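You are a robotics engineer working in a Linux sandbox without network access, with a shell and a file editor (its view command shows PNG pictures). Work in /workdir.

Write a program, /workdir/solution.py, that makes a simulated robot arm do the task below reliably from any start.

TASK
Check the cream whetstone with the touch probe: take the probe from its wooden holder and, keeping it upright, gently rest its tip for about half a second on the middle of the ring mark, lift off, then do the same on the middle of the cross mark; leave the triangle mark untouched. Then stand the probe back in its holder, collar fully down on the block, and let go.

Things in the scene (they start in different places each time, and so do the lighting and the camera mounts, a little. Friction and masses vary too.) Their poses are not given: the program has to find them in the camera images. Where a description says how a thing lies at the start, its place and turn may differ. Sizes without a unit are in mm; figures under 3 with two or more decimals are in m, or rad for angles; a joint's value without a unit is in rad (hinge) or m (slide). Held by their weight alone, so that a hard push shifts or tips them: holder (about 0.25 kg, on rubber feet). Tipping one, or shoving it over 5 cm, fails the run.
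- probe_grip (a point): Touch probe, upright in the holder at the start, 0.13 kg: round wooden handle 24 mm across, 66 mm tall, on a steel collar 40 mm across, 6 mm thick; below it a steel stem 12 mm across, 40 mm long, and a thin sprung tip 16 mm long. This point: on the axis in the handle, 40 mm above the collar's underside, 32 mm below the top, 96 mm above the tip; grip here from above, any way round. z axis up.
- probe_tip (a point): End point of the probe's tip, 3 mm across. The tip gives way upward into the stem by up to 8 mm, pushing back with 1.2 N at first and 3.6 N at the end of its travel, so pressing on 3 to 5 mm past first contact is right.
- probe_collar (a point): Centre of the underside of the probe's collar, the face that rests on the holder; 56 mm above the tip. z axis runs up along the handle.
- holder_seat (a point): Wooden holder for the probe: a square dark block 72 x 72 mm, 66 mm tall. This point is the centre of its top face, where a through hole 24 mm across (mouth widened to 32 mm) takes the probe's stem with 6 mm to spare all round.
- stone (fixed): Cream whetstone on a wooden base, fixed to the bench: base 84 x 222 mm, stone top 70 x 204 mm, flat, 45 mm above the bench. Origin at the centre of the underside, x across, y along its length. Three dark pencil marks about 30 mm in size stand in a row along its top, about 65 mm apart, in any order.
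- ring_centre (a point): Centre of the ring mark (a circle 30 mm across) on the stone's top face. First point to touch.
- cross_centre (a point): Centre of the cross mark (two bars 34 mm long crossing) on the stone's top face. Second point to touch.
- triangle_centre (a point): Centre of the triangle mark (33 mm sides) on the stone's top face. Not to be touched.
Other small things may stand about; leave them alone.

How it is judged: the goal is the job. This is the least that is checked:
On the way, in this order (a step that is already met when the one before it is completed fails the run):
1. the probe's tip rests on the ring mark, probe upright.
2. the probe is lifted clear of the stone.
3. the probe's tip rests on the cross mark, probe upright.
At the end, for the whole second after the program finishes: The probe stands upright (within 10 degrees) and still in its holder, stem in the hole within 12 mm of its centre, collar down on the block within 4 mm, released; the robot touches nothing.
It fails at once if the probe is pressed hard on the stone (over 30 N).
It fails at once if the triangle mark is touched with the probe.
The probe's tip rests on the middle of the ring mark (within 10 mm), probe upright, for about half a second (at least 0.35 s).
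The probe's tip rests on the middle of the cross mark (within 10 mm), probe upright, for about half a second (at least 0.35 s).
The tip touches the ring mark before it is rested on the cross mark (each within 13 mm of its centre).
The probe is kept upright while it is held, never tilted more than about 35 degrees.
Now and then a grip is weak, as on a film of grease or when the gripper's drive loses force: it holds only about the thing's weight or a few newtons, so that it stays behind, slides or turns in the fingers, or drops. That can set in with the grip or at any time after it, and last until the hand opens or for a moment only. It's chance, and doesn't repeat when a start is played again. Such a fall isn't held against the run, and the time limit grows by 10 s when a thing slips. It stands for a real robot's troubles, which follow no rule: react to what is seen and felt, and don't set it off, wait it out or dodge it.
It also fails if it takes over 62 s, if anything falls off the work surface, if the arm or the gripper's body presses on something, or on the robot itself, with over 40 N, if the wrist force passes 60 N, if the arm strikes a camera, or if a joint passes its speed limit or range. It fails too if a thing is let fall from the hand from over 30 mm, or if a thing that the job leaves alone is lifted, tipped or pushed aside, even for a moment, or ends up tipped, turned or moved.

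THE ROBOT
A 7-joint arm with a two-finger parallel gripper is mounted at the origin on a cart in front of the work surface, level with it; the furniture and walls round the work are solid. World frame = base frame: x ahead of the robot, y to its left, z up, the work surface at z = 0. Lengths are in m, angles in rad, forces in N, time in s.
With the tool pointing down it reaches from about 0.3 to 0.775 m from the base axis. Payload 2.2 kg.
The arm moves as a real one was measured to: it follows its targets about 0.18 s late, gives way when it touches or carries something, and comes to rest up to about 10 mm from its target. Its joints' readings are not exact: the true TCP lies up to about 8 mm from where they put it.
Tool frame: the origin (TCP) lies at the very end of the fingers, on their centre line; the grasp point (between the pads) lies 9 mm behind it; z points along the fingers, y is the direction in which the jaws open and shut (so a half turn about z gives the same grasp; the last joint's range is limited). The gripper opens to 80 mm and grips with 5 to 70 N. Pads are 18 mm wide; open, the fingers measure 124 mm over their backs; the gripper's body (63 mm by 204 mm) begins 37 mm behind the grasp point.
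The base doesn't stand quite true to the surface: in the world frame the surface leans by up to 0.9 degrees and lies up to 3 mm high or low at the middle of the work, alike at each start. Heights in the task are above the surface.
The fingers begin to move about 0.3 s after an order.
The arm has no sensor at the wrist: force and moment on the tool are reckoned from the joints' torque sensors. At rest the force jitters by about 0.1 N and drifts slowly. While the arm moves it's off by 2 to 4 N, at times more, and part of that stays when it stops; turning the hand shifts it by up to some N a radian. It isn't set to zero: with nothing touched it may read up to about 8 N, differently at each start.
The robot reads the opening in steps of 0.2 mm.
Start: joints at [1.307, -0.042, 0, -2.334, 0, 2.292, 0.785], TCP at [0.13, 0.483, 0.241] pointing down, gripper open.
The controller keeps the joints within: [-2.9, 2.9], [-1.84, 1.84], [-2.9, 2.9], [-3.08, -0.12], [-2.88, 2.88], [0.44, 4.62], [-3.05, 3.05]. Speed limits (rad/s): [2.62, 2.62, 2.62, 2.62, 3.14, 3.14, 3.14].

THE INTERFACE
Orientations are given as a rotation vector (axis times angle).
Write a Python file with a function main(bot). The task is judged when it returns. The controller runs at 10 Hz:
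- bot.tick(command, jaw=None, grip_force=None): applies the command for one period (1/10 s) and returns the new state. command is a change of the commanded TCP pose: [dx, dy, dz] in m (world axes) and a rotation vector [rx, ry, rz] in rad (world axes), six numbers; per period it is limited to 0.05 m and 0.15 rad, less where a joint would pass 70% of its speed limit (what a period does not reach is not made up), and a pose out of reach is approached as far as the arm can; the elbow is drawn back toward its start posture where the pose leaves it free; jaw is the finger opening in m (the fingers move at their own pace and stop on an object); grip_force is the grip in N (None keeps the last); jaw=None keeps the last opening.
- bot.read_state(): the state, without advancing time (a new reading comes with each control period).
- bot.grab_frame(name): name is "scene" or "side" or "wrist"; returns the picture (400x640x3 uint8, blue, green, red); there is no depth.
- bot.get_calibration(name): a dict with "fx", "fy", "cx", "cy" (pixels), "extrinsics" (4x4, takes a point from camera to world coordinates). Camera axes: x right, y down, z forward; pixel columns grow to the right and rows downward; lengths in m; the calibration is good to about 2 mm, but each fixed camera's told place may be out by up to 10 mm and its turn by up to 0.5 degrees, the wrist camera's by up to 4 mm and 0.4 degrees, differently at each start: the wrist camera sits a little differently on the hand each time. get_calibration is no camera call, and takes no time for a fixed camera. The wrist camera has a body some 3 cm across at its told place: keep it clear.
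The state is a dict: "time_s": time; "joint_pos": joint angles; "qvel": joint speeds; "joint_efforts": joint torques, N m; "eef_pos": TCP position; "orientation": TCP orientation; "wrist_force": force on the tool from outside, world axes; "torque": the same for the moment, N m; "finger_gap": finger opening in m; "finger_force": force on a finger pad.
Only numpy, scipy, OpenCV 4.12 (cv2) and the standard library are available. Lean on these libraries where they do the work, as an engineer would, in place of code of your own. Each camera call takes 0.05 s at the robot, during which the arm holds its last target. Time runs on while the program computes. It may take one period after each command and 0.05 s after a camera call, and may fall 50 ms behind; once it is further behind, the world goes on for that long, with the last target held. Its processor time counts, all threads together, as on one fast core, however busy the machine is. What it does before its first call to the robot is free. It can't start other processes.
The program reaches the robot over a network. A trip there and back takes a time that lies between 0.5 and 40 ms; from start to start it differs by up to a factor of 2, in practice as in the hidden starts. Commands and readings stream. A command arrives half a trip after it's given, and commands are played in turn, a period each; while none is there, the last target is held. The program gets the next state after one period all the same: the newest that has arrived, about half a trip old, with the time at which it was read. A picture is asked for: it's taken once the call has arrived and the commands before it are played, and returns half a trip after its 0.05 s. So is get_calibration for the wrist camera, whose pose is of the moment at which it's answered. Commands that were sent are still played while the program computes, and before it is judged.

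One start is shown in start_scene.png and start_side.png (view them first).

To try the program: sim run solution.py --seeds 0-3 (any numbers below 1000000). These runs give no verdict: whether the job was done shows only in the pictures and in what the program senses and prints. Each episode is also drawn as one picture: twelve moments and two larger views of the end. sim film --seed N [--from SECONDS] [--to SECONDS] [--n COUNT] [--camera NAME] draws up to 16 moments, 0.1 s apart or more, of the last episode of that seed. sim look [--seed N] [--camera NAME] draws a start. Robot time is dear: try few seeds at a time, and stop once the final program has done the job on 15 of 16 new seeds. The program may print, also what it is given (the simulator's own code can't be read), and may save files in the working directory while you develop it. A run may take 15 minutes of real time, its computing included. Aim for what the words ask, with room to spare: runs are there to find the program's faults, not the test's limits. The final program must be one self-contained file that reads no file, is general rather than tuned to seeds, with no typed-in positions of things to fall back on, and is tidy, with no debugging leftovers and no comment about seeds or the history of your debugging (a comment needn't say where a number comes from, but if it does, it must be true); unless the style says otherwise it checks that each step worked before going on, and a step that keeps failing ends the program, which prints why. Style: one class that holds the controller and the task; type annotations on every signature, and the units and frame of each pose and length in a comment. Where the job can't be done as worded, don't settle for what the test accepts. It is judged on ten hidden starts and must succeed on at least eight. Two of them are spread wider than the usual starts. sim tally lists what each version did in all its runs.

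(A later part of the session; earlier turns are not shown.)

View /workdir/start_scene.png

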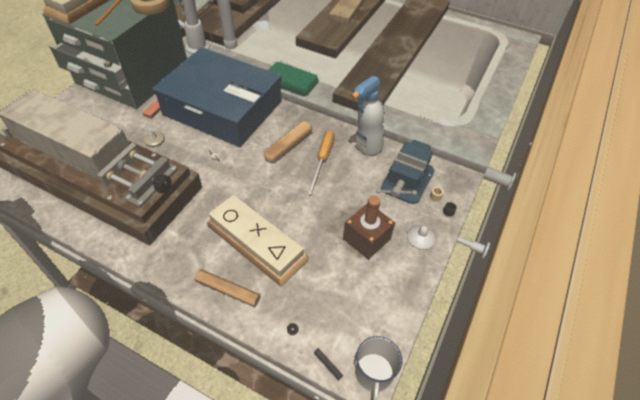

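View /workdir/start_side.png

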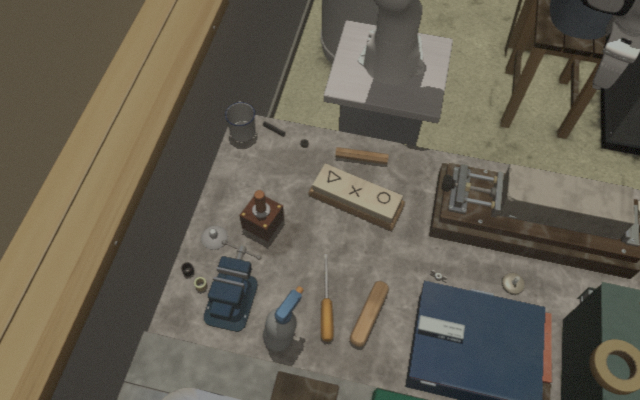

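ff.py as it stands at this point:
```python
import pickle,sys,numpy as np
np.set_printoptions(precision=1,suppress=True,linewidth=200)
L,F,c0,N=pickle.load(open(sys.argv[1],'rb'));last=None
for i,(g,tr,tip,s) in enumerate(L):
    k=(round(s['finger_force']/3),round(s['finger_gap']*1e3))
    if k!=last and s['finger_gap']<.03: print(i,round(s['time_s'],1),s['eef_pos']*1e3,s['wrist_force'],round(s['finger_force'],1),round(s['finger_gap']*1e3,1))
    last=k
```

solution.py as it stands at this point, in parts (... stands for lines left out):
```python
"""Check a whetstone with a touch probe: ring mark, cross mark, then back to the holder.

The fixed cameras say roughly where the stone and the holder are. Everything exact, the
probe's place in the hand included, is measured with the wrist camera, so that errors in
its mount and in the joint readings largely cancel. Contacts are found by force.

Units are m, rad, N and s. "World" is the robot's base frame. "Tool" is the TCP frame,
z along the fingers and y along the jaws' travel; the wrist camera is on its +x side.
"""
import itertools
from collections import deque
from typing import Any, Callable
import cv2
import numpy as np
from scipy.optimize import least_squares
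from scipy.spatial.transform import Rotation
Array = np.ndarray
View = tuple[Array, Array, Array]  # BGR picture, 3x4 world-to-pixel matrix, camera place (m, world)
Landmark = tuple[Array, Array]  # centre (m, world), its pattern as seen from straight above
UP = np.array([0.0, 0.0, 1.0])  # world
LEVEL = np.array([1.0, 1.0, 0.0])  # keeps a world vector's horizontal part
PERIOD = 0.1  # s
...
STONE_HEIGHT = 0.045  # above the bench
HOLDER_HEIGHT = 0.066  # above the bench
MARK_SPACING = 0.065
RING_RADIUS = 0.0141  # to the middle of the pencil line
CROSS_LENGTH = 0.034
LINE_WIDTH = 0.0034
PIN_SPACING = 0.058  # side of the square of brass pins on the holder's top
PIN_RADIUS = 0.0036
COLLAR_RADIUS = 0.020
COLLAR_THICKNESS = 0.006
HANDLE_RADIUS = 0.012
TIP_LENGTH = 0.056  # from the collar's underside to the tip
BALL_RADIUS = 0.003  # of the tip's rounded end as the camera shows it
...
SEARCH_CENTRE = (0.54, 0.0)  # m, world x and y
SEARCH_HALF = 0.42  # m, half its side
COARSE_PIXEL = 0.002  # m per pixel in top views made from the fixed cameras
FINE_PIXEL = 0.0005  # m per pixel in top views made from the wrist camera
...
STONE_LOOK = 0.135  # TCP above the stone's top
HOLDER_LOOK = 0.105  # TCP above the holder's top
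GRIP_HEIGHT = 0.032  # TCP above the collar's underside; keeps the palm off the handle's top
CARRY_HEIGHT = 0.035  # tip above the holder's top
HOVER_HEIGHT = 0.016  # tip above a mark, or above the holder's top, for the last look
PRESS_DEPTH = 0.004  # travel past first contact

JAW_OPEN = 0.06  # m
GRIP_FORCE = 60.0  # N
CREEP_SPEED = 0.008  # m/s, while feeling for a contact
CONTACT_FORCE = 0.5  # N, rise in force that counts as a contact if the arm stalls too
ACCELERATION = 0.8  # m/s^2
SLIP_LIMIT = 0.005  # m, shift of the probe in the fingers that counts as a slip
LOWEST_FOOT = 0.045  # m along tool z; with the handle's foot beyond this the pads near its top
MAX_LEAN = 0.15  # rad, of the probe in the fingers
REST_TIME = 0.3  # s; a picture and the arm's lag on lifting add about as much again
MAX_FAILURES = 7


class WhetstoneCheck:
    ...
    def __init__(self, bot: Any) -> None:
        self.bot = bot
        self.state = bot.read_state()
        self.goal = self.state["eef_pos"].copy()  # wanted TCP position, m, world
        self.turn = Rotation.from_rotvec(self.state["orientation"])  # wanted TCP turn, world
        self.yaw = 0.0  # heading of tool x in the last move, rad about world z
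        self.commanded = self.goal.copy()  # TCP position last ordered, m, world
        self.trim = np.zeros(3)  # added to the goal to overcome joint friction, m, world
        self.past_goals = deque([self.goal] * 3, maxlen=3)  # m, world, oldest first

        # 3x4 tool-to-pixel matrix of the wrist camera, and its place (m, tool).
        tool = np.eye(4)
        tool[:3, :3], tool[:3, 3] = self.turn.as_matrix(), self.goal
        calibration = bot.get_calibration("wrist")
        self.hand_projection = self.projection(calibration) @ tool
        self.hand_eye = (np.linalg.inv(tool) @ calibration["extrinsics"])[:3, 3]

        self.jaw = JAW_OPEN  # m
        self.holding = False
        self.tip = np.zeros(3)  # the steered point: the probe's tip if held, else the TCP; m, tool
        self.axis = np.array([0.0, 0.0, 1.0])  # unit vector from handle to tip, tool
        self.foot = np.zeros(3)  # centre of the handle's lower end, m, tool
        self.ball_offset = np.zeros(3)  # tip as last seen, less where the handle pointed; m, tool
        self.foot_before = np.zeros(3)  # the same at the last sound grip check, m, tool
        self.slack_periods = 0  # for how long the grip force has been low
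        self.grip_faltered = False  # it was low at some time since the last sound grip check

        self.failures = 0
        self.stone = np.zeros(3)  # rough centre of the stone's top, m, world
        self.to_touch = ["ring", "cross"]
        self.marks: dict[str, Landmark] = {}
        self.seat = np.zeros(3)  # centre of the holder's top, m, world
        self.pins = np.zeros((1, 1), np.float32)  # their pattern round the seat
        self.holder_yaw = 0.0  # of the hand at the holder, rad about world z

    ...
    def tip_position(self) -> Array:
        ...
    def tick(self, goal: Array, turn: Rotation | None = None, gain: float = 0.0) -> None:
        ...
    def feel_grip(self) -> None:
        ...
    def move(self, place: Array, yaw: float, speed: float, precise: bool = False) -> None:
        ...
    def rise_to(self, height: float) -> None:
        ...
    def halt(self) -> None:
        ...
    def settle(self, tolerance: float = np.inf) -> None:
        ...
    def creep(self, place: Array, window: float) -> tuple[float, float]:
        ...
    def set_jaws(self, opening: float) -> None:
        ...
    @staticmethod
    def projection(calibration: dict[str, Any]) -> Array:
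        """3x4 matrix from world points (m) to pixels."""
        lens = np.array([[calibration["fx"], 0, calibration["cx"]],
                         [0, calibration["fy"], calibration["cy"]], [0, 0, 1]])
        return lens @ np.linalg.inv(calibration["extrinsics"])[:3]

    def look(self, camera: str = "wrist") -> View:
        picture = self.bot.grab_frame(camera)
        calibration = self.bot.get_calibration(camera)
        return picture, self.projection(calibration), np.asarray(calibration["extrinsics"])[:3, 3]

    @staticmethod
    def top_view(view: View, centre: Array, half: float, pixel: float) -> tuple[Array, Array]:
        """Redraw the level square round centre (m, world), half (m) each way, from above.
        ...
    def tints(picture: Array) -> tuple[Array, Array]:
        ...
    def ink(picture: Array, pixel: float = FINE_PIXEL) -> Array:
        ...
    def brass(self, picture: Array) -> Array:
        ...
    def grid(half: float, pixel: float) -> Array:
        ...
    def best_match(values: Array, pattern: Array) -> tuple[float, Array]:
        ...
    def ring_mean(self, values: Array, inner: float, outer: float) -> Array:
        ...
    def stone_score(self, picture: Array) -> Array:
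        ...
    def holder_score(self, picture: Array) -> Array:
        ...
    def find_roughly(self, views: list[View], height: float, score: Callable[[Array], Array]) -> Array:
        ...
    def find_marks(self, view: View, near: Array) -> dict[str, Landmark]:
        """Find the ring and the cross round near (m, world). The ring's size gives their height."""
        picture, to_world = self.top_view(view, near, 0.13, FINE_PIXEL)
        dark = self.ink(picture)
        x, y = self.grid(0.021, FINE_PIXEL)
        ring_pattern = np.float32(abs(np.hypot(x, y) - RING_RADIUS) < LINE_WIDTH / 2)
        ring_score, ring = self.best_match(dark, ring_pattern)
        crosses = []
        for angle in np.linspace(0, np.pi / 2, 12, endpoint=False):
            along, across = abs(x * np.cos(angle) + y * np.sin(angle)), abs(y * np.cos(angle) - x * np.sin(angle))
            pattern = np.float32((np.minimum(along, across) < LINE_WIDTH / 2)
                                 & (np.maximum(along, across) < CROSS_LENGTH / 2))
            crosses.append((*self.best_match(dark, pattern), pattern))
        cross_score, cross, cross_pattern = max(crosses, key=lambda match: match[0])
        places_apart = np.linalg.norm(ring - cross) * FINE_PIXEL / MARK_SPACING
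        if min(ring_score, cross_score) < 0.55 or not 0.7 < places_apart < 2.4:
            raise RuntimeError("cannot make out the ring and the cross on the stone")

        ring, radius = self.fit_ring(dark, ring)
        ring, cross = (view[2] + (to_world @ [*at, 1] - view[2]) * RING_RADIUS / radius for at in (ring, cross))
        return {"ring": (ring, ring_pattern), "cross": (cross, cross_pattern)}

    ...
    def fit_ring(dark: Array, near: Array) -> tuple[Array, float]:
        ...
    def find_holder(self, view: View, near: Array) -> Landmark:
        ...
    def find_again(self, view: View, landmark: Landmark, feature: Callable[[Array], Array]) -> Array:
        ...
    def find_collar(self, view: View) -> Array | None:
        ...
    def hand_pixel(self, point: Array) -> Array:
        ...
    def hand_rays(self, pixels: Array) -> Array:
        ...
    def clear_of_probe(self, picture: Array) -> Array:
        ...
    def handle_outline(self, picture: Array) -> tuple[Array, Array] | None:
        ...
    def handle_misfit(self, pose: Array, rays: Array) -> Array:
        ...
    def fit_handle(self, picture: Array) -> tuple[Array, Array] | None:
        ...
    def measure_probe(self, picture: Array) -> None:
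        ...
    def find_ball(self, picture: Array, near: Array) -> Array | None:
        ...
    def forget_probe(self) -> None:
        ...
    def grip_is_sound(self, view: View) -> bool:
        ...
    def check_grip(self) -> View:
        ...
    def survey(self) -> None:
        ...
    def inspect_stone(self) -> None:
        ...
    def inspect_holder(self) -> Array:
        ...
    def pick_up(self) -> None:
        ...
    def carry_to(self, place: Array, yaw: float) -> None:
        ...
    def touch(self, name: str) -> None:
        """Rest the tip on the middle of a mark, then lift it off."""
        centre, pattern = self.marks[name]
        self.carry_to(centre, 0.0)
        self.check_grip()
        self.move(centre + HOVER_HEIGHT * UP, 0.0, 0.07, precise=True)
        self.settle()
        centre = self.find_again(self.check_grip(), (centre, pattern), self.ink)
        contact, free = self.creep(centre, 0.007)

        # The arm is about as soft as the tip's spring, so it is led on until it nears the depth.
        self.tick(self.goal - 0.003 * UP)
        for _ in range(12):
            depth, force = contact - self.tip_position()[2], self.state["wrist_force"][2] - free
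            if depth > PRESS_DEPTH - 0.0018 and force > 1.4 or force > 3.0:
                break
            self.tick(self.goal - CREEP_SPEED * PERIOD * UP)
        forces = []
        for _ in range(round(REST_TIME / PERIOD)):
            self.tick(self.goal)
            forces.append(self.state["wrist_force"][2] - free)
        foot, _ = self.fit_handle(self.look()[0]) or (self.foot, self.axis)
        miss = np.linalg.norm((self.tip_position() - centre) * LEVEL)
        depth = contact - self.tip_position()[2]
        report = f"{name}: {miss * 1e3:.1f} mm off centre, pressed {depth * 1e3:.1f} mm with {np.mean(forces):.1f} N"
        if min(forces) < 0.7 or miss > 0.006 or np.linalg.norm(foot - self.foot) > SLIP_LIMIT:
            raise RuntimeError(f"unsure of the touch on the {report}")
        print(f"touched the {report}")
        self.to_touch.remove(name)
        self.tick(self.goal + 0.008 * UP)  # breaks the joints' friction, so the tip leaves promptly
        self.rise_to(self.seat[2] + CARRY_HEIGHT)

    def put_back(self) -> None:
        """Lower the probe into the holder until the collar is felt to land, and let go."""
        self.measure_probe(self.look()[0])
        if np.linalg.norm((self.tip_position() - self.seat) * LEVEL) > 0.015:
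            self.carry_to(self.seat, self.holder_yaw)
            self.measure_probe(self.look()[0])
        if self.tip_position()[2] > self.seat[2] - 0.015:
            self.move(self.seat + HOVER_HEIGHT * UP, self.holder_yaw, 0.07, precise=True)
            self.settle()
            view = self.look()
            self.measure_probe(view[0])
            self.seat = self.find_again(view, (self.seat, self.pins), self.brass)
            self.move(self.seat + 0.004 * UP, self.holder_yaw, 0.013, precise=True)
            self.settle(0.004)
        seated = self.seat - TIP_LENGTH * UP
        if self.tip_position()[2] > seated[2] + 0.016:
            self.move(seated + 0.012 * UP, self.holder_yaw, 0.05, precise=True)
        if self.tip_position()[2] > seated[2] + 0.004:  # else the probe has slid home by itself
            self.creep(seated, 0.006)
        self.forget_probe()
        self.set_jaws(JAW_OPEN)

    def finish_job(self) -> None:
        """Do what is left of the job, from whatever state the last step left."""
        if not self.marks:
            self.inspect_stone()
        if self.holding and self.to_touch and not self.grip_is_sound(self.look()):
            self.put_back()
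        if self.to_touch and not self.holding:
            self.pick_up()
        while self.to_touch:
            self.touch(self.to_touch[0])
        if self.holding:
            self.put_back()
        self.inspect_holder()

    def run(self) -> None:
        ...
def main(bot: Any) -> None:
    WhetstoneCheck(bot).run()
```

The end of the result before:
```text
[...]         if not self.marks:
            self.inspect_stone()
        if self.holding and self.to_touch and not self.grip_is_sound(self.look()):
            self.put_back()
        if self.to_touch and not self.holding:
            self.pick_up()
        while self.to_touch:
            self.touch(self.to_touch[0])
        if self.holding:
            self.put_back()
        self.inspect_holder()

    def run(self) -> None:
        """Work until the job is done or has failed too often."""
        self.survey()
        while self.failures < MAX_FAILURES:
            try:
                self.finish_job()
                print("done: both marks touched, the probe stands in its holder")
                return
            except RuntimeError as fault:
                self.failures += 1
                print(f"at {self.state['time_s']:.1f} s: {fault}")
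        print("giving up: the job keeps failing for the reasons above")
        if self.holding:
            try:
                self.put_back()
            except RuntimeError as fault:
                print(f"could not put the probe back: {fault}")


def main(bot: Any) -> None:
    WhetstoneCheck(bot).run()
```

```bash
cd /workdir; python3 ff.py d/r_1799226345567518164.pkl; grep -v ball d/r_1799226345567518164.txt | sed -n 5,18p; cat > a7.py <<'E'
import cv2,numpy as np,pickle,glob,re
import solution as S
from scipy.spatial.transform import Rotation as R
np.set_printoptions(precision=2,suppress=True,linewidth=250)
fs=sorted(glob.glob('d/r_*.pkl'))
for f in fs:
    L,F,c0,N=pickle.load(open(f,'rb'))
    class B:
        def read_state(s): return c0[1]
        def get_calibration(s,n): return c0[0]
    w=S.WhetstoneCheck(B());V=lambda i:(F[i][1],w.projection(F[i][2]),F[i][2]['extrinsics'][:3,3])
    st=w.find_roughly([V(0),V(1)],.045,w.stone_score);maps=[];bm=w.best_match
    def b2(a,b): maps.append(cv2.matchTemplate(a,b,cv2.TM_CCOEFF_NORMED));return bm(a,b)
    w.best_match=b2;w.find_marks(V(2),st);o=''
    for m in(maps[0],np.max(maps[1:],0)):
        _,v,_,p=cv2.minMaxLoc(m);cv2.circle(m,p,50,0,-1);o+=f' {v:.2f}/{m.max():.2f}'
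    if f in fs[-3:]:
        z=np.array([l[3]['eef_pos'][2] for l in L]);t=np.array([l[3]['time_s'] for l in L])
        for x in N:
            if 'creep' in x:
                i=int(re.search(r'\[(\d+),',x).group(1))
                if z[i]<.125: continue
                zz=z[i-3:i+20];tt=t[i-3:i+20];a=tt[zz<zz.min()+.0005];b=tt[zz<z[i]+.0003];o+=f' still {np.ptp(a):.2f} contact {np.ptp(b):.2f}'
    print(o)
E
python3 a7.py
```

```text
74 8.1 [ 431.7 -320.9  103.5] [ 0.1 -1.1  1.9] 0.0 26.8
75 8.2 [ 431.8 -320.9  103.4] [-0.2 -1.2  2.3] 59.9 23.0
77 8.5 [ 431.9 -321.   103.4] [ 0.1 -1.1  2.3] 22.4 23.4
79 8.9 [ 431.9 -321.1  103.3] [ 0.3 -1.2  1.4] 0.0 25.9
123 13.4 [ 428.8 -322.2  104.6] [ 1.2 -1.6  3.2] 0.8 26.8
124 13.5 [ 429.1 -322.3  104.6] [-0.3 -1.   3. ] 59.8 23.0
126 13.8 [ 429.2 -322.4  104.7] [-0.3 -1.3  2.2] 7.3 23.8
131 14.5 [ 430.5 -323.4  108.6] [ 0.1 -0.6  0.9] 0.0 27.8
173 18.8 [ 428.5 -322.8  105. ] [ 0.6 -0.3  2.4] 0.7 26.8
174 18.9 [ 428.8 -322.9  105. ] [-0.5 -0.2  2.5] 59.8 23.0
380 40.7 [ 432.5 -324.2  105.2] [-0.4 -0.7  3.8] 0.0 27.2
6.0 [55,3] find_collar [-0.3 -0.7  0. ]
8.3 [77,4] measure_probe foot [-1.7 -2.6 28. ] tip [-2.3 -1.6 90. ]
8.6 [79,5] measure_probe foot [-2.6 -3.3 29.4] tip [-4.2 -3.3 91.4]
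8.6 [79,6] measure_probe foot [-2.3 -3.2 28.8] tip [-3.6 -3.1 90.8]
11.0 [101,7] find_holder [ 429.2 -321.5   69.9]
11.0 [101,7] find_collar [-0.9 -0.5  0. ]
13.6 [126,8] measure_probe foot [ 0.3 -2.9 29.7] tip [-1.2 -2.6 91.7]
13.9 [128,9] measure_probe foot [ 0.1 -3.  29.8] tip [-1.9 -2.9 91.8]
13.9 [128,10] measure_probe foot [ 0.4 -3.1 29.8] tip [-1.5 -3.4 91.8]
16.3 [150,11] find_holder [ 429.1 -321.7   70.2]
16.3 [150,11] find_collar [-1.3 -0.5  0. ]
19.0 [176,12] measure_probe foot [ 1.  -2.5 29.7] tip [-0.2 -1.4 91.7]
20.4 [189,13] measure_probe foot [ 0.3 -2.6 30.7] tip [ 0.7 -0.9 92.7]
22.0 [204,14] measure_probe foot [ 0.1 -2.6 31.2] tip [ 0.5 -0.9 93.1]
 0.85/0.35 0.89/0.47
 0.92/0.39 0.90/0.45
 0.92/0.32 0.85/0.50
 0.86/0.34 0.85/0.46
 0.85/0.35 0.89/0.48
 0.91/0.33 0.87/0.51
 0.86/0.33 0.93/0.52
 0.86/0.37 0.88/0.44
 0.87/0.33 0.93/0.46
 0.89/0.32 0.88/0.45
 0.92/0.33 0.92/0.50
 0.87/0.37 0.89/0.43
 0.90/0.33 0.88/0.45 still 0.50 contact 1.10 still 0.41 contact 1.31
 0.88/0.32 0.89/0.51 still 0.53 contact 1.32 still 0.52 contact 1.32
 0.89/0.34 0.84/0.60 still 0.64 contact 1.34 still 0.64 contact 1.24
```

```bash
cd /workdir; python3 - <<'E'
s=open('solution.py').read()
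def rep(a,b):
    global s
    assert a in s,a
    s=s.replace(a,b)
rep("min(ring_score, cross_score) < 0.55","min(ring_score, cross_score) < 0.68")
rep("# the same at the last sound grip check, m, tool","# the foot before any slip that is still unexplained, m, tool")
rep("# it was low at some time since the last sound grip check","# the force has been low since the grip was last found sound")
rep("LOWEST_FOOT = 0.045  # m along tool z; with the handle's foot beyond this the pads near its top","LOWEST_FOOT = 0.045  # m along tool z; a handle's foot beyond this leaves the pads little to hold")
rep('''        if self.holding and self.to_touch and not self.grip_is_sound(self.look()):
            self.put_back()
''','''        if self.holding and self.to_touch:
            self.settle()
            if not self.grip_is_sound(self.look()):
                self.put_back()
''')
rep('''    def look(self, camera: str = "wrist") -> View:
''','''    def look(self, camera: str = "wrist") -> View:
        """Take a picture together with the camera's pose."""
''')
rep("if depth > PRESS_DEPTH - 0.0018 and force > 1.4 or force > 3.0:","if (depth > PRESS_DEPTH - 0.0018 and force > 1.4) or force > 3.0:")
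rep("so it is led on until it nears the depth.","so it is led on until it nears the depth;\n        # its lag does the rest.")
rep('''        seated = self.seat - TIP_LENGTH * UP
''','''        seated = self.seat - TIP_LENGTH * UP  # the tip with the collar down, m, world
''')
rep('''    WhetstoneCheck(bot).run()''','''    """Entry point."""
    WhetstoneCheck(bot).run()''')
rep("Contacts are found by force.","Contacts are found by feel.")
open('solution.py','w').write(s)
E
awk 'length>120' solution.py; sed -n 280,415p solution.py; sim run solution.py --seeds 100-103 | grep -v drawn
```

```text

    # ------------------------------------------------------------------ finding things

    def stone_score(self, picture: Array) -> Array:
        """High in a coarse top view in the middle of three marks in a row on cream."""
        dark = self.ink(picture, COARSE_PIXEL)
        red, yellow = self.tints(picture)
        mark = self.ring_mean(dark, 0, 0.018) - 2 * self.ring_mean(dark, 0.022, 0.028)
        mark = cv2.dilate(mark * (cv2.blur(yellow - red, (21, 21)) > 0.03), np.ones((7, 7)))
        ends = np.zeros_like(mark)
        for angle in np.linspace(0, np.pi, 24, endpoint=False):
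            step = np.rint(np.array([np.cos(angle), np.sin(angle)]) * MARK_SPACING / COARSE_PIXEL)
            pair = [np.roll(mark, sign * step.astype(int), (0, 1)) for sign in (1, -1)]
            ends = np.maximum(ends, np.minimum(*pair))
        return np.minimum(ends, mark)

    def holder_score(self, picture: Array) -> Array:
        """High in a coarse top view on an evenly red-brown patch of the holder's size."""
        red, yellow = self.tints(cv2.blur(picture, (3, 3)))
        brown = np.clip(np.minimum(red, 2 * red - yellow), 0, 0.5)
        mean = self.ring_mean(brown, 0.024, 0.036)
        spread = np.sqrt(np.maximum(self.ring_mean(brown ** 2, 0.024, 0.036) - mean ** 2, 0))
        return mean - 0.5 * spread - self.ring_mean(brown, 0.062, 0.078)

    def find_roughly(self, views: list[View], height: float, score: Callable[[Array], Array]) -> Array:
        """The place (m, world) at height (m) that scores best over all the views."""
        total = 0.0
        for view in views:
            picture, to_world = self.top_view(view, np.r_[SEARCH_CENTRE, height], SEARCH_HALF, COARSE_PIXEL)
            # Peaks are widened because the cameras disagree by a centimetre or two.
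            peaks = cv2.dilate(cv2.blur(score(picture), (3, 3)), np.ones((11, 11)))
            total = total + cv2.GaussianBlur(peaks, (0, 0), 3)
        return to_world @ [*cv2.minMaxLoc(total)[3], 1]

    def find_marks(self, view: View, near: Array) -> dict[str, Landmark]:
        """Find the ring and the cross round near (m, world). The ring's size gives their height."""
        picture, to_world = self.top_view(view, near, 0.13, FINE_PIXEL)
        dark = self.ink(picture)
        x, y = self.grid(0.021, FINE_PIXEL)
        ring_pattern = np.float32(abs(np.hypot(x, y) - RING_RADIUS) < LINE_WIDTH / 2)
        ring_score, ring = self.best_match(dark, ring_pattern)
        crosses = []
        for angle in np.linspace(0, np.pi / 2, 12, endpoint=False):
            along, across = abs(x * np.cos(angle) + y * np.sin(angle)), abs(y * np.cos(angle) - x * np.sin(angle))
            pattern = np.float32((np.minimum(along, across) < LINE_WIDTH / 2)
                                 & (np.maximum(along, across) < CROSS_LENGTH / 2))
            crosses.append((*self.best_match(dark, pattern), pattern))
        cross_score, cross, cross_pattern = max(crosses, key=lambda match: match[0])
        places_apart = np.linalg.norm(ring - cross) * FINE_PIXEL / MARK_SPACING
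        if min(ring_score, cross_score) < 0.68 or not 0.7 < places_apart < 2.4:
            raise RuntimeError("cannot make out the ring and the cross on the stone")

        ring, radius = self.fit_ring(dark, ring)
        ring, cross = (view[2] + (to_world @ [*at, 1] - view[2]) * RING_RADIUS / radius for at in (ring, cross))
        return {"ring": (ring, ring_pattern), "cross": (cross, cross_pattern)}

    @staticmethod
    def fit_ring(dark: Array, near: Array) -> tuple[Array, float]:
        """Centre (column, row) and radius (m) of the ring round pixel near in a fine top view."""
        angles = np.linspace(0, 2 * np.pi, 90, endpoint=False)
        spokes = np.c_[np.cos(angles), np.sin(angles)]
        radii = np.linspace(0.7, 1.35, 60) * RING_RADIUS / FINE_PIXEL
        samples = cv2.remap(dark, np.float32(near + spokes[:, None] * radii[:, None]), None, cv2.INTER_LINEAR)
        weights = np.maximum(samples - 0.6 * samples.max(axis=1, keepdims=True), 1e-6)
        line = weights @ radii / weights.sum(axis=1)
        fit = least_squares(lambda p: spokes @ p[:2] + p[2] - line, [0, 0, np.median(line)],
                            loss="soft_l1", f_scale=0.3).x
        return near + fit[:2], fit[2] * FINE_PIXEL

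    def find_holder(self, view: View, near: Array) -> Landmark:
        """Find the seat round near (m, world) from three of the pins; their spacing gives its height."""
        picture, to_world = self.top_view(view, near, 0.09, FINE_PIXEL)
        _, _, boxes, centres = cv2.connectedComponentsWithStats(np.uint8(self.brass(picture)))
        sizes = boxes[:, cv2.CC_STAT_AREA] * FINE_PIXEL ** 2 / (np.pi * PIN_RADIUS ** 2)
        pins = [to_world @ [*centre, 1] for centre, size in zip(centres, sizes) if 0.55 < size < 2.0]
        fits = []
        for corner, first, second in itertools.permutations(pins, 3):
            misfit = np.linalg.norm(np.cross(UP, first - corner) - (second - corner))
            side = np.linalg.norm(first - second) / np.sqrt(2)
            if misfit < 0.004 and abs(side / PIN_SPACING - 1) < 0.15:
                fits.append((misfit, PIN_SPACING / side, (first + second) / 2, (first - second) / 2))
        if not fits:
            raise RuntimeError("cannot make out the holder")
        _, scale, middle, arm = min(fits, key=lambda fit: fit[0])
        offsets = np.moveaxis(self.grid(0.047, FINE_PIXEL), 0, -1)
        pattern = sum(np.linalg.norm(offsets - scale * pin[:2], axis=-1) < PIN_RADIUS
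                      for pin in (arm, -arm, np.cross(UP, arm), -np.cross(UP, arm)))
        return view[2] + (middle - view[2]) * scale, np.float32(pattern)

    def find_again(self, view: View, landmark: Landmark, feature: Callable[[Array], Array]) -> Array:
        """Place (m, world) of a known landmark under the held probe, which may hide part of it."""
        centre, pattern = landmark
        half = len(pattern) // 2 * FINE_PIXEL + 0.014
        picture, to_world = self.top_view(view, centre, half, FINE_PIXEL)
        clear, _ = self.top_view((self.clear_of_probe(view[0]), view[1], view[2]), centre, half, FINE_PIXEL)
        score, at = self.best_match(feature(picture) * clear, pattern)
        if score < 0.35:
            raise RuntimeError("lost sight of the target under the probe")
        return to_world @ [*at, 1]

    def find_collar(self, view: View) -> Array | None:
        """Centre (m, world) of the collar's underside if the probe stands in the holder."""
        picture, to_world = self.top_view(view, self.seat, 0.034, FINE_PIXEL)
        red = cv2.medianBlur(self.tints(picture)[0], 3)
        grey, brown = np.percentile(red, [4, 60])
        if brown - grey < 0.1:
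            return None
        steel = np.uint8(red < 0.6 * grey + 0.4 * brown)
        steel = cv2.morphologyEx(steel, cv2.MORPH_OPEN, np.ones((3, 3), np.uint8))
        outlines, _ = cv2.findContours(steel, cv2.RETR_EXTERNAL, cv2.CHAIN_APPROX_SIMPLE)
        for outline in outlines:
            centre, radius = cv2.minEnclosingCircle(outline)
            collar = to_world @ [*centre, 1]
            if abs(radius * FINE_PIXEL - COLLAR_RADIUS) < 0.003 and np.linalg.norm(collar - self.seat) < 0.012:
                return collar
        return None

    # ------------------------------------------------------------------ the probe in the hand

    def hand_pixel(self, point: Array) -> Array:
        """Wrist camera pixel (column, row) of a point (m, tool)."""
        pixel = self.hand_projection @ np.r_[point, 1.0]
        return pixel[:2] / pixel[2]

    def hand_rays(self, pixels: Array) -> Array:
        """Directions (tool) in which the wrist camera sees pixels (column, row)."""
        return np.insert(pixels, 2, 1, axis=-1) @ np.linalg.inv(self.hand_projection[:, :3]).T

    def clear_of_probe(self, picture: Array) -> Array:
        """Mask of the wrist picture: 0 on and just round the probe's collar and tip, else 1."""
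        clear = np.ones(picture.shape[:2], np.float32)
        for centre, radius in ((self.foot + 0.5 * COLLAR_THICKNESS * self.axis, COLLAR_RADIUS),
                               (self.tip - 0.02 * self.axis, 2 * BALL_RADIUS),
                               (self.tip - BALL_RADIUS * self.axis, BALL_RADIUS)):
            pixel = self.hand_pixel(centre)
            size = np.linalg.norm(self.hand_pixel(centre + [0, radius + 0.001, 0]) - pixel)
seed 100: ran (33.69 s, 0.18 s of it while the program computed)
  peaks (forces smoothed over 0.04 s; joint_speed as a share of its limit): {'wrist_N': 2.17, 'joint_speed': 0.2}
  printed:
    touched the ring: 1.9 mm off centre, pressed 3.9 mm with 2.5 N
    touched the cross: 0.8 mm off centre, pressed 4.6 mm with 2.1 N
    done: both marks touched, the probe stands in its holder
seed 101: ran (34.48 s, 0.17 s of it while the program computed)
  peaks (forces smoothed over 0.04 s; joint_speed as a share of its limit): {'wrist_N': 2.22, 'joint_speed': 0.26}
  printed:
    touched the ring: 0.4 mm off centre, pressed 4.6 mm with 3.4 N
    touched the cross: 2.4 mm off centre, pressed 4.4 mm with 2.6 N
    done: both marks touched, the probe stands in its holder
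seed 102: ran (34.84 s, 0.17 s of it while the program computed)
  peaks (forces smoothed over 0.04 s; joint_speed as a share of its limit): {'wrist_N': 2.08, 'joint_speed': 0.33}
  printed:
    touched the ring: 2.0 mm off centre, pressed 4.3 mm with 2.6 N
    touched the cross: 0.7 mm off centre, pressed 4.1 mm with 1.8 N
    done: both marks touched, the probe stands in its holder
seed 103: ran (33.79 s, 0.17 s of it while the program computed)
  peaks (forces smoothed over 0.04 s; joint_speed as a share of its limit): {'wrist_N': 2.27, 'joint_speed': 0.37}
  printed:
    touched the ring: 1.3 mm off centre, pressed 4.1 mm with 2.5 N
    touched the cross: 0.8 mm off centre, pressed 4.3 mm with 2.1 N
    done: both marks touched, the probe stands in its holder
4 run
```

```bash
cd /workdir; sim run solution.py --seeds 104-109
```

```text
seed 104: ran (33.93 s, 0.16 s of it while the program computed)
  peaks (forces smoothed over 0.04 s; joint_speed as a share of its limit): {'wrist_N': 2.31, 'joint_speed': 0.34}
  printed:
    touched the ring: 0.2 mm off centre, pressed 4.7 mm with 3.3 N
    touched the cross: 2.0 mm off centre, pressed 4.4 mm with 2.9 N
    done: both marks touched, the probe stands in its holder
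seed 105: ran (34.43 s, 0.17 s of it while the program computed)
  peaks (forces smoothed over 0.04 s; joint_speed as a share of its limit): {'wrist_N': 2.65, 'joint_speed': 0.45}
  printed:
    touched the ring: 1.1 mm off centre, pressed 4.6 mm with 3.1 N
    touched the cross: 1.4 mm off centre, pressed 4.3 mm with 3.2 N
    done: both marks touched, the probe stands in its holder
seed 106: ran (32.87 s, 0.17 s of it while the program computed)
  peaks (forces smoothed over 0.04 s; joint_speed as a share of its limit): {'wrist_N': 2.54, 'joint_speed': 0.34}
  printed:
    touched the ring: 1.3 mm off centre, pressed 4.3 mm with 2.2 N
    touched the cross: 1.2 mm off centre, pressed 4.3 mm with 2.3 N
    done: both marks touched, the probe stands in its holder
seed 107: ran (34.68 s, 0.17 s of it while the program computed)
  peaks (forces smoothed over 0.04 s; joint_speed as a share of its limit): {'wrist_N': 2.24, 'joint_speed': 0.45}
  printed:
    touched the ring: 1.4 mm off centre, pressed 4.4 mm with 2.7 N
    touched the cross: 1.4 mm off centre, pressed 4.4 mm with 2.6 N
    done: both marks touched, the probe stands in its holder
seed 108: ran (34.18 s, 0.17 s of it while the program computed)
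  peaks (forces smoothed over 0.04 s; joint_speed as a share of its limit): {'wrist_N': 3.09, 'joint_speed': 0.19}
  printed:
    touched the ring: 2.2 mm off centre, pressed 4.3 mm with 2.8 N
    touched the cross: 1.4 mm off centre, pressed 4.0 mm with 2.1 N
    done: both marks touched, the probe stands in its holder
seed 109: ran (34.98 s, 0.17 s of it while the program computed)
  peaks (forces smoothed over 0.04 s; joint_speed as a share of its limit): {'wrist_N': 2.47, 'joint_speed': 0.47}
  printed:
    touched the ring: 1.1 mm off centre, pressed 4.7 mm with 2.1 N
    touched the cross: 1.4 mm off centre, pressed 4.6 mm with 2.8 N
    done: both marks touched, the probe stands in its holder
seed 104 drawn, picture: /workdir/pics/film_28_104.png
seed 105 drawn, picture: /workdir/pics/film_28_105.png
seed 106 drawn, picture: /workdir/pics/film_28_106.png
seed 107 drawn, picture: /workdir/pics/film_28_107.png
seed 108 drawn, picture: /workdir/pics/film_28_108.png
seed 109 drawn, picture: /workdir/pics/film_28_109.png
6 run
```

```bash
cd /workdir; sim run solution.py --seeds 110-115 | grep -v drawn
```

```text
seed 110: ran (32.7 s, 0.17 s of it while the program computed)
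  peaks (forces smoothed over 0.04 s; joint_speed as a share of its limit): {'wrist_N': 2.59, 'joint_speed': 0.23}
  printed:
    touched the ring: 0.5 mm off centre, pressed 4.7 mm with 2.0 N
    touched the cross: 1.1 mm off centre, pressed 4.3 mm with 2.5 N
    done: both marks touched, the probe stands in its holder
seed 111: ran (32.87 s, 0.17 s of it while the program computed)
  peaks (forces smoothed over 0.04 s; joint_speed as a share of its limit): {'wrist_N': 3.75, 'joint_speed': 0.55}
  printed:
    touched the ring: 1.0 mm off centre, pressed 4.1 mm with 2.4 N
    touched the cross: 2.8 mm off centre, pressed 4.1 mm with 2.5 N
    done: both marks touched, the probe stands in its holder
seed 112: ran (34.93 s, 0.18 s of it while the program computed)
  peaks (forces smoothed over 0.04 s; joint_speed as a share of its limit): {'wrist_N': 3.87, 'joint_speed': 0.26}
  printed:
    touched the ring: 0.7 mm off centre, pressed 4.5 mm with 3.1 N
    at 16.6 s: the grip went slack
    touched the cross: 1.1 mm off centre, pressed 4.2 mm with 3.0 N
    done: both marks touched, the probe stands in its holder
seed 113: ran (35.58 s, 0.17 s of it while the program computed)
  peaks (forces smoothed over 0.04 s; joint_speed as a share of its limit): {'wrist_N': 3.47, 'joint_speed': 0.23}
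  printed:
    touched the ring: 2.4 mm off centre, pressed 4.6 mm with 1.9 N
    touched the cross: 1.0 mm off centre, pressed 4.4 mm with 2.2 N
    done: both marks touched, the probe stands in its holder
seed 114: ran (34.59 s, 0.17 s of it while the program computed)
  peaks (forces smoothed over 0.04 s; joint_speed as a share of its limit): {'wrist_N': 2.91, 'joint_speed': 0.49}
  printed:
    touched the ring: 0.5 mm off centre, pressed 4.2 mm with 2.0 N
    touched the cross: 0.8 mm off centre, pressed 4.2 mm with 3.1 N
    done: both marks touched, the probe stands in its holder
seed 115: ran (34.57 s, 0.16 s of it while the program computed)
  peaks (forces smoothed over 0.04 s; joint_speed as a share of its limit): {'wrist_N': 2.33, 'joint_speed': 0.55}
  printed:
    touched the ring: 1.3 mm off centre, pressed 4.5 mm with 3.0 N
    touched the cross: 1.1 mm off centre, pressed 4.4 mm with 2.5 N
    done: both marks touched, the probe stands in its holder
6 run
```

```bash
cd /workdir; python3 -c "
import cv2,glob,numpy as np
I=[cv2.resize(cv2.imread(sorted(glob.glob(f'pics/film_*_{s}.png'))[-1])[675:],(660,248)) for s in range(100,116)]
I+=[I[0]*0]*2
cv2.imwrite('m.png',np.vstack([np.hstack(I[i:i+3]) for i in range(0,18,3)]))"; sim film --seed 112 --from 14.6 --to 22.1 --n 16 --camera wrist; sim tally
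```

View /workdir/m.png

```text
picture: /workdir/pics/part_0_112.png
version 1, p0.py: 1 runs, on seeds 0; peak wrist force 0 N, highest fall 0 mm, largest shift of a thing to be left alone 0 mm
version 2, p1.py: 1 runs, on seeds 0; peak wrist force 1 N, highest fall 0 mm, largest shift of a thing to be left alone 0 mm
version 3, p2.py: 1 runs, on seeds 0; peak wrist force 3 N, highest fall 0 mm, largest shift of a thing to be left alone 0 mm
version 4, dev.py: 8 runs, on seeds 1-2,10-15; peak wrist force 5 N, highest fall 0 mm, largest shift of a thing to be left alone 0 mm
version 5, dev.py: 1 runs, on seeds 20; peak wrist force 2 N, highest fall 0 mm, largest shift of a thing to be left alone 0 mm
version 6, dev.py: 1 runs, on seeds 21; peak wrist force 4 N, highest fall 0 mm, largest shift of a thing to be left alone 0 mm
version 7, dev.py: 1 runs, on seeds 22; peak wrist force 3 N, highest fall 0 mm, largest shift of a thing to be left alone 0 mm
version 8, dev.py: 1 runs, on seeds 23; peak wrist force 2 N, highest fall 0 mm, largest shift of a thing to be left alone 0 mm
version 9, dev.py: 1 runs, on seeds 24; peak wrist force 2 N, highest fall 0 mm, largest shift of a thing to be left alone 0 mm
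version 10, dev.py: 1 runs, on seeds 25; peak wrist force 2 N, highest fall 0 mm, largest shift of a thing to be left alone 0 mm
version 11, dev.py: 1 runs, on seeds 26; peak wrist force 2 N, highest fall 0 mm, largest shift of a thing to be left alone 0 mm
version 12, solution.py as it stands: 16 runs, on seeds 100-115; peak wrist force 4 N, highest fall 0 mm, largest shift of a thing to be left alone 0 mm
```

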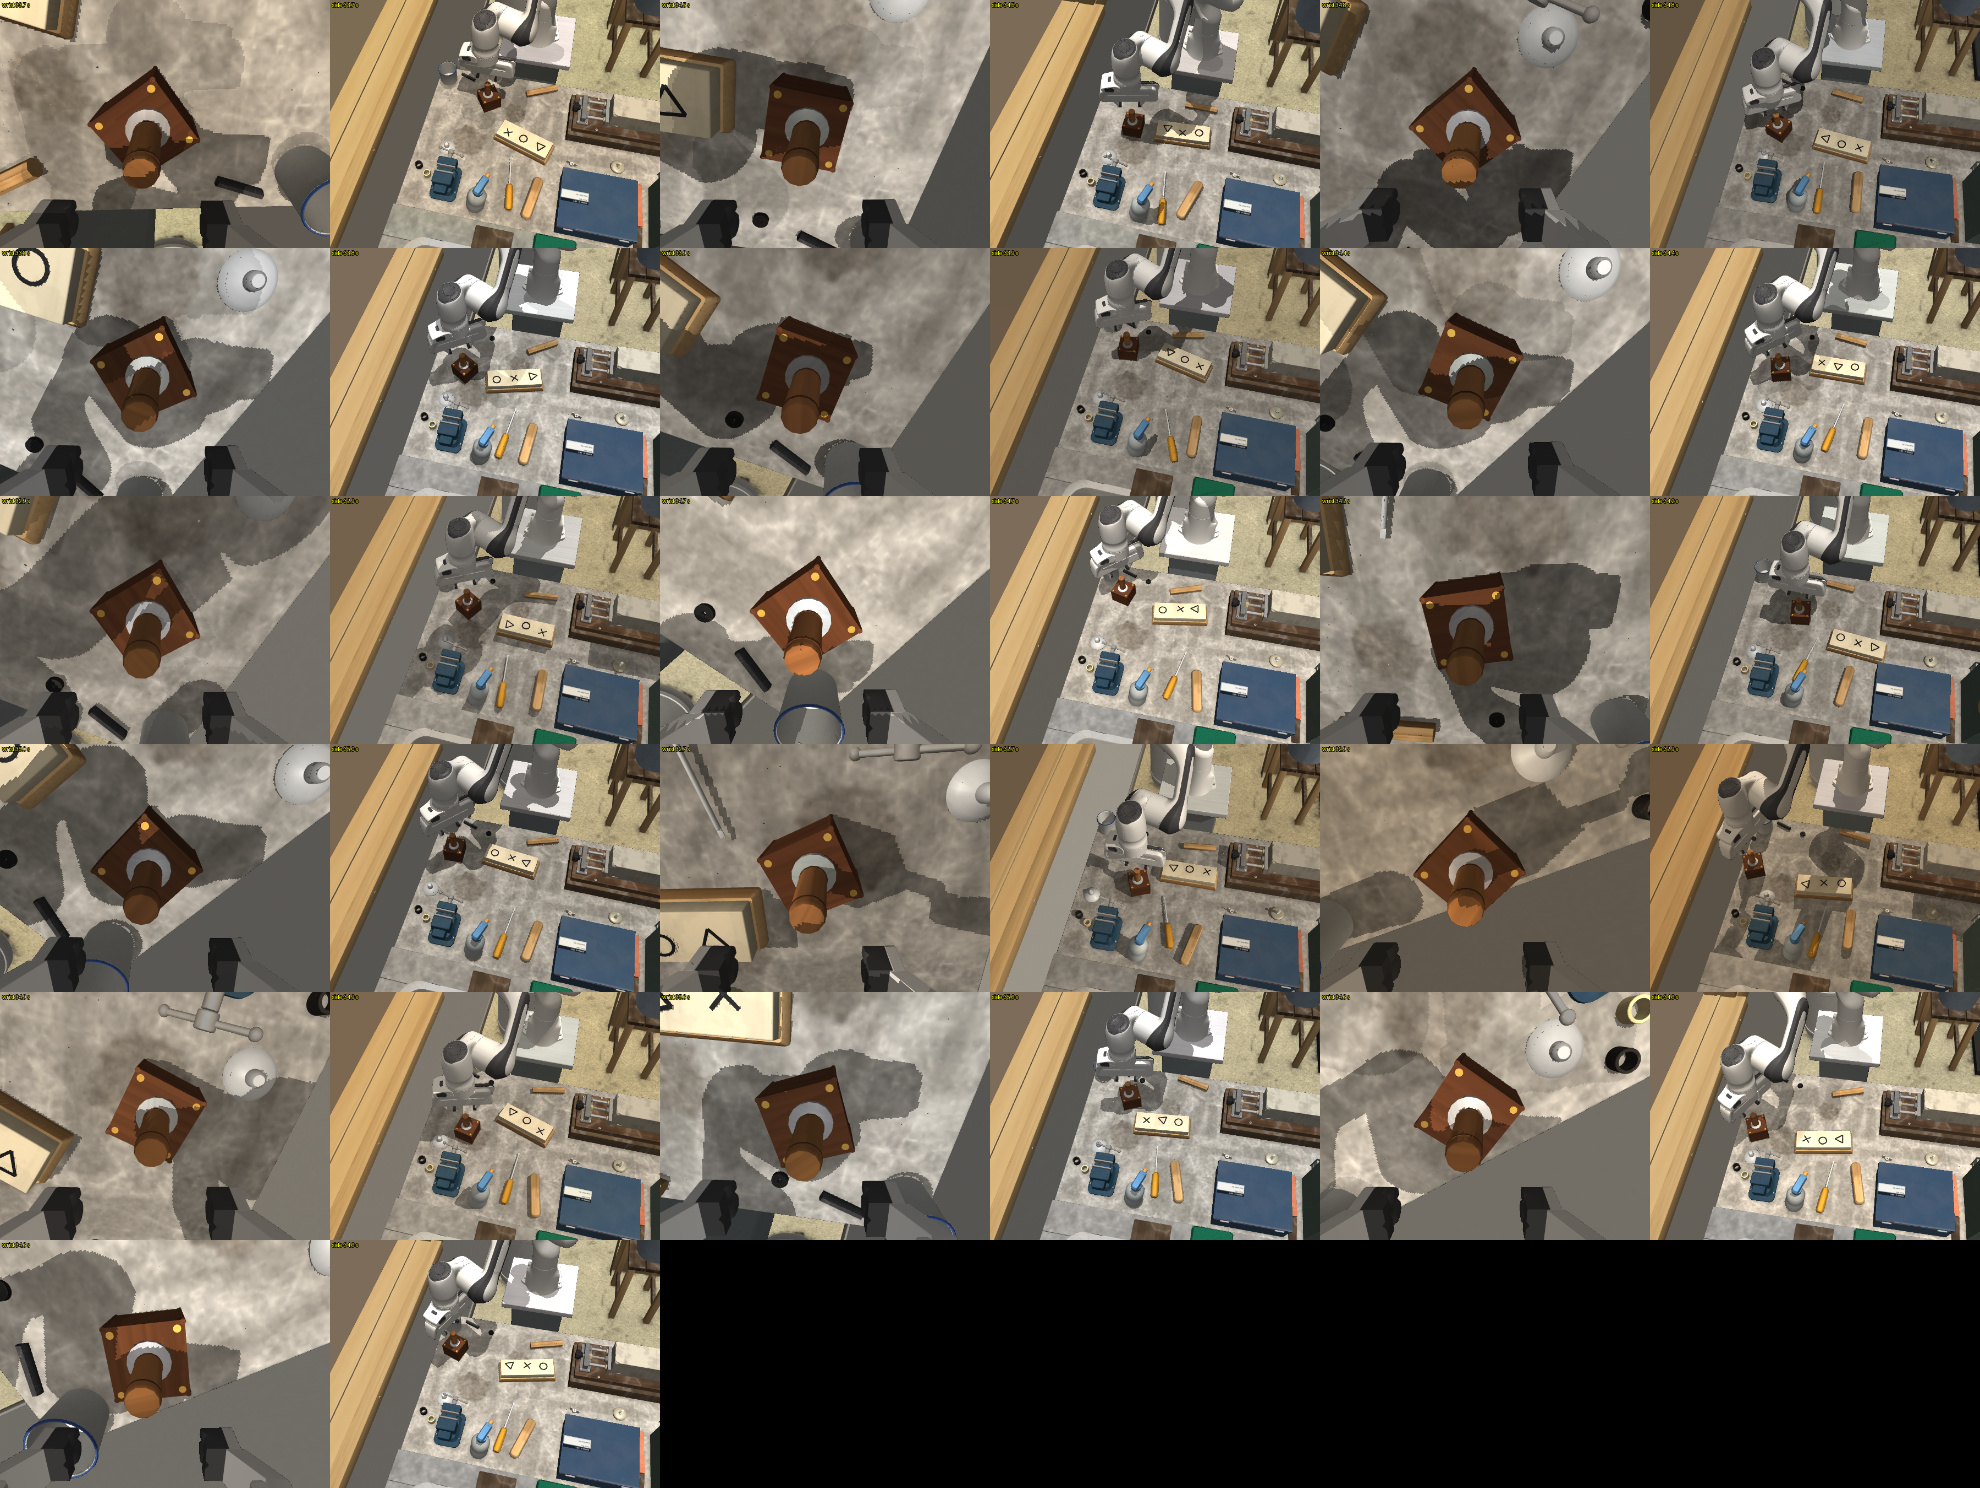

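View /workdir/pics/part_0_112.png

```bash
cd /workdir; mkdir -p dev && mv a?.py p?.py cr.py ff.py vis.py rect.py replay.py show*.py v1.py dev.py devtail.py inject.py *.sh d dev/; rm -rf __pycache__ m.png; ls; sim tally | tail -1
```

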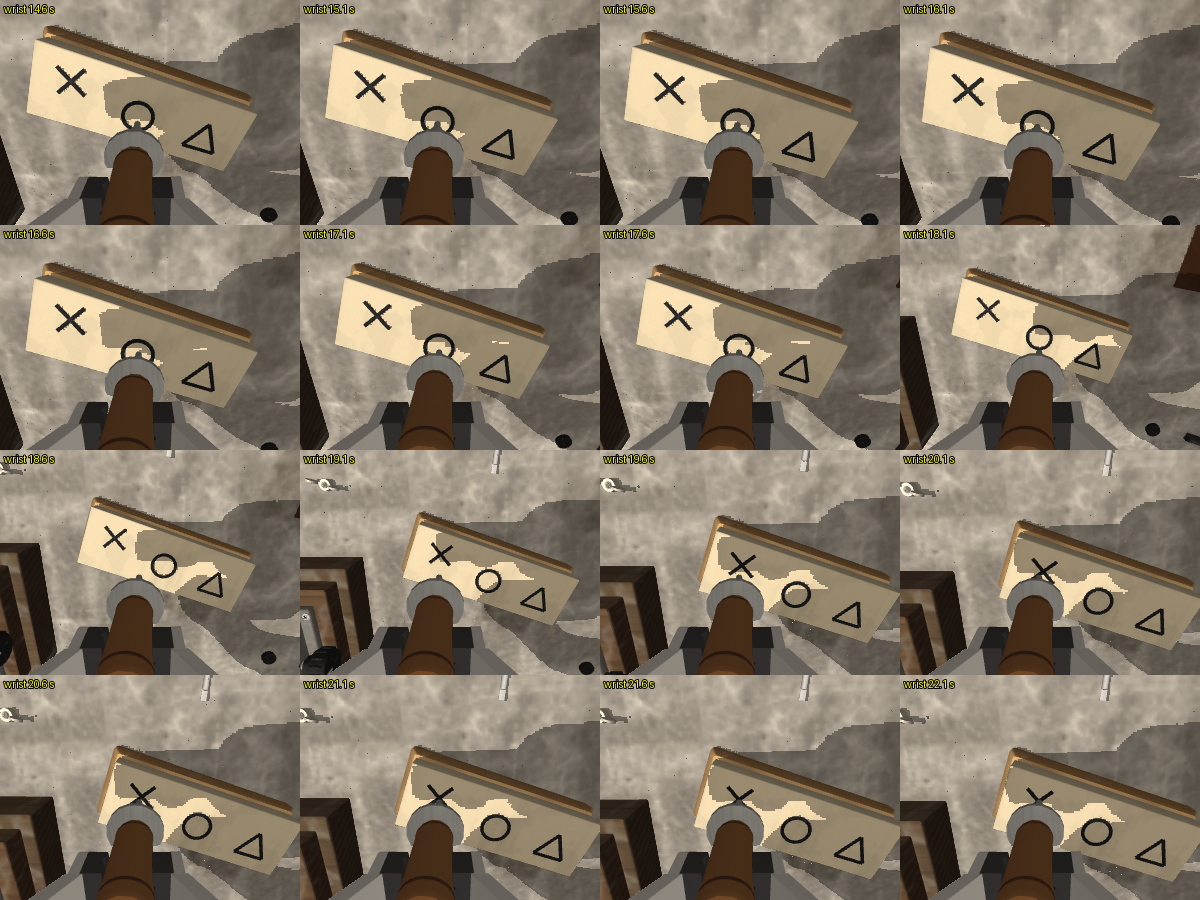

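```text
dev
pics
solution.py
start_scene.png
start_side.png
version 12, solution.py as it stands: 16 runs, on seeds 100-115; peak wrist force 4 N, highest fall 0 mm, largest shift of a thing to be left alone 0 mm
```

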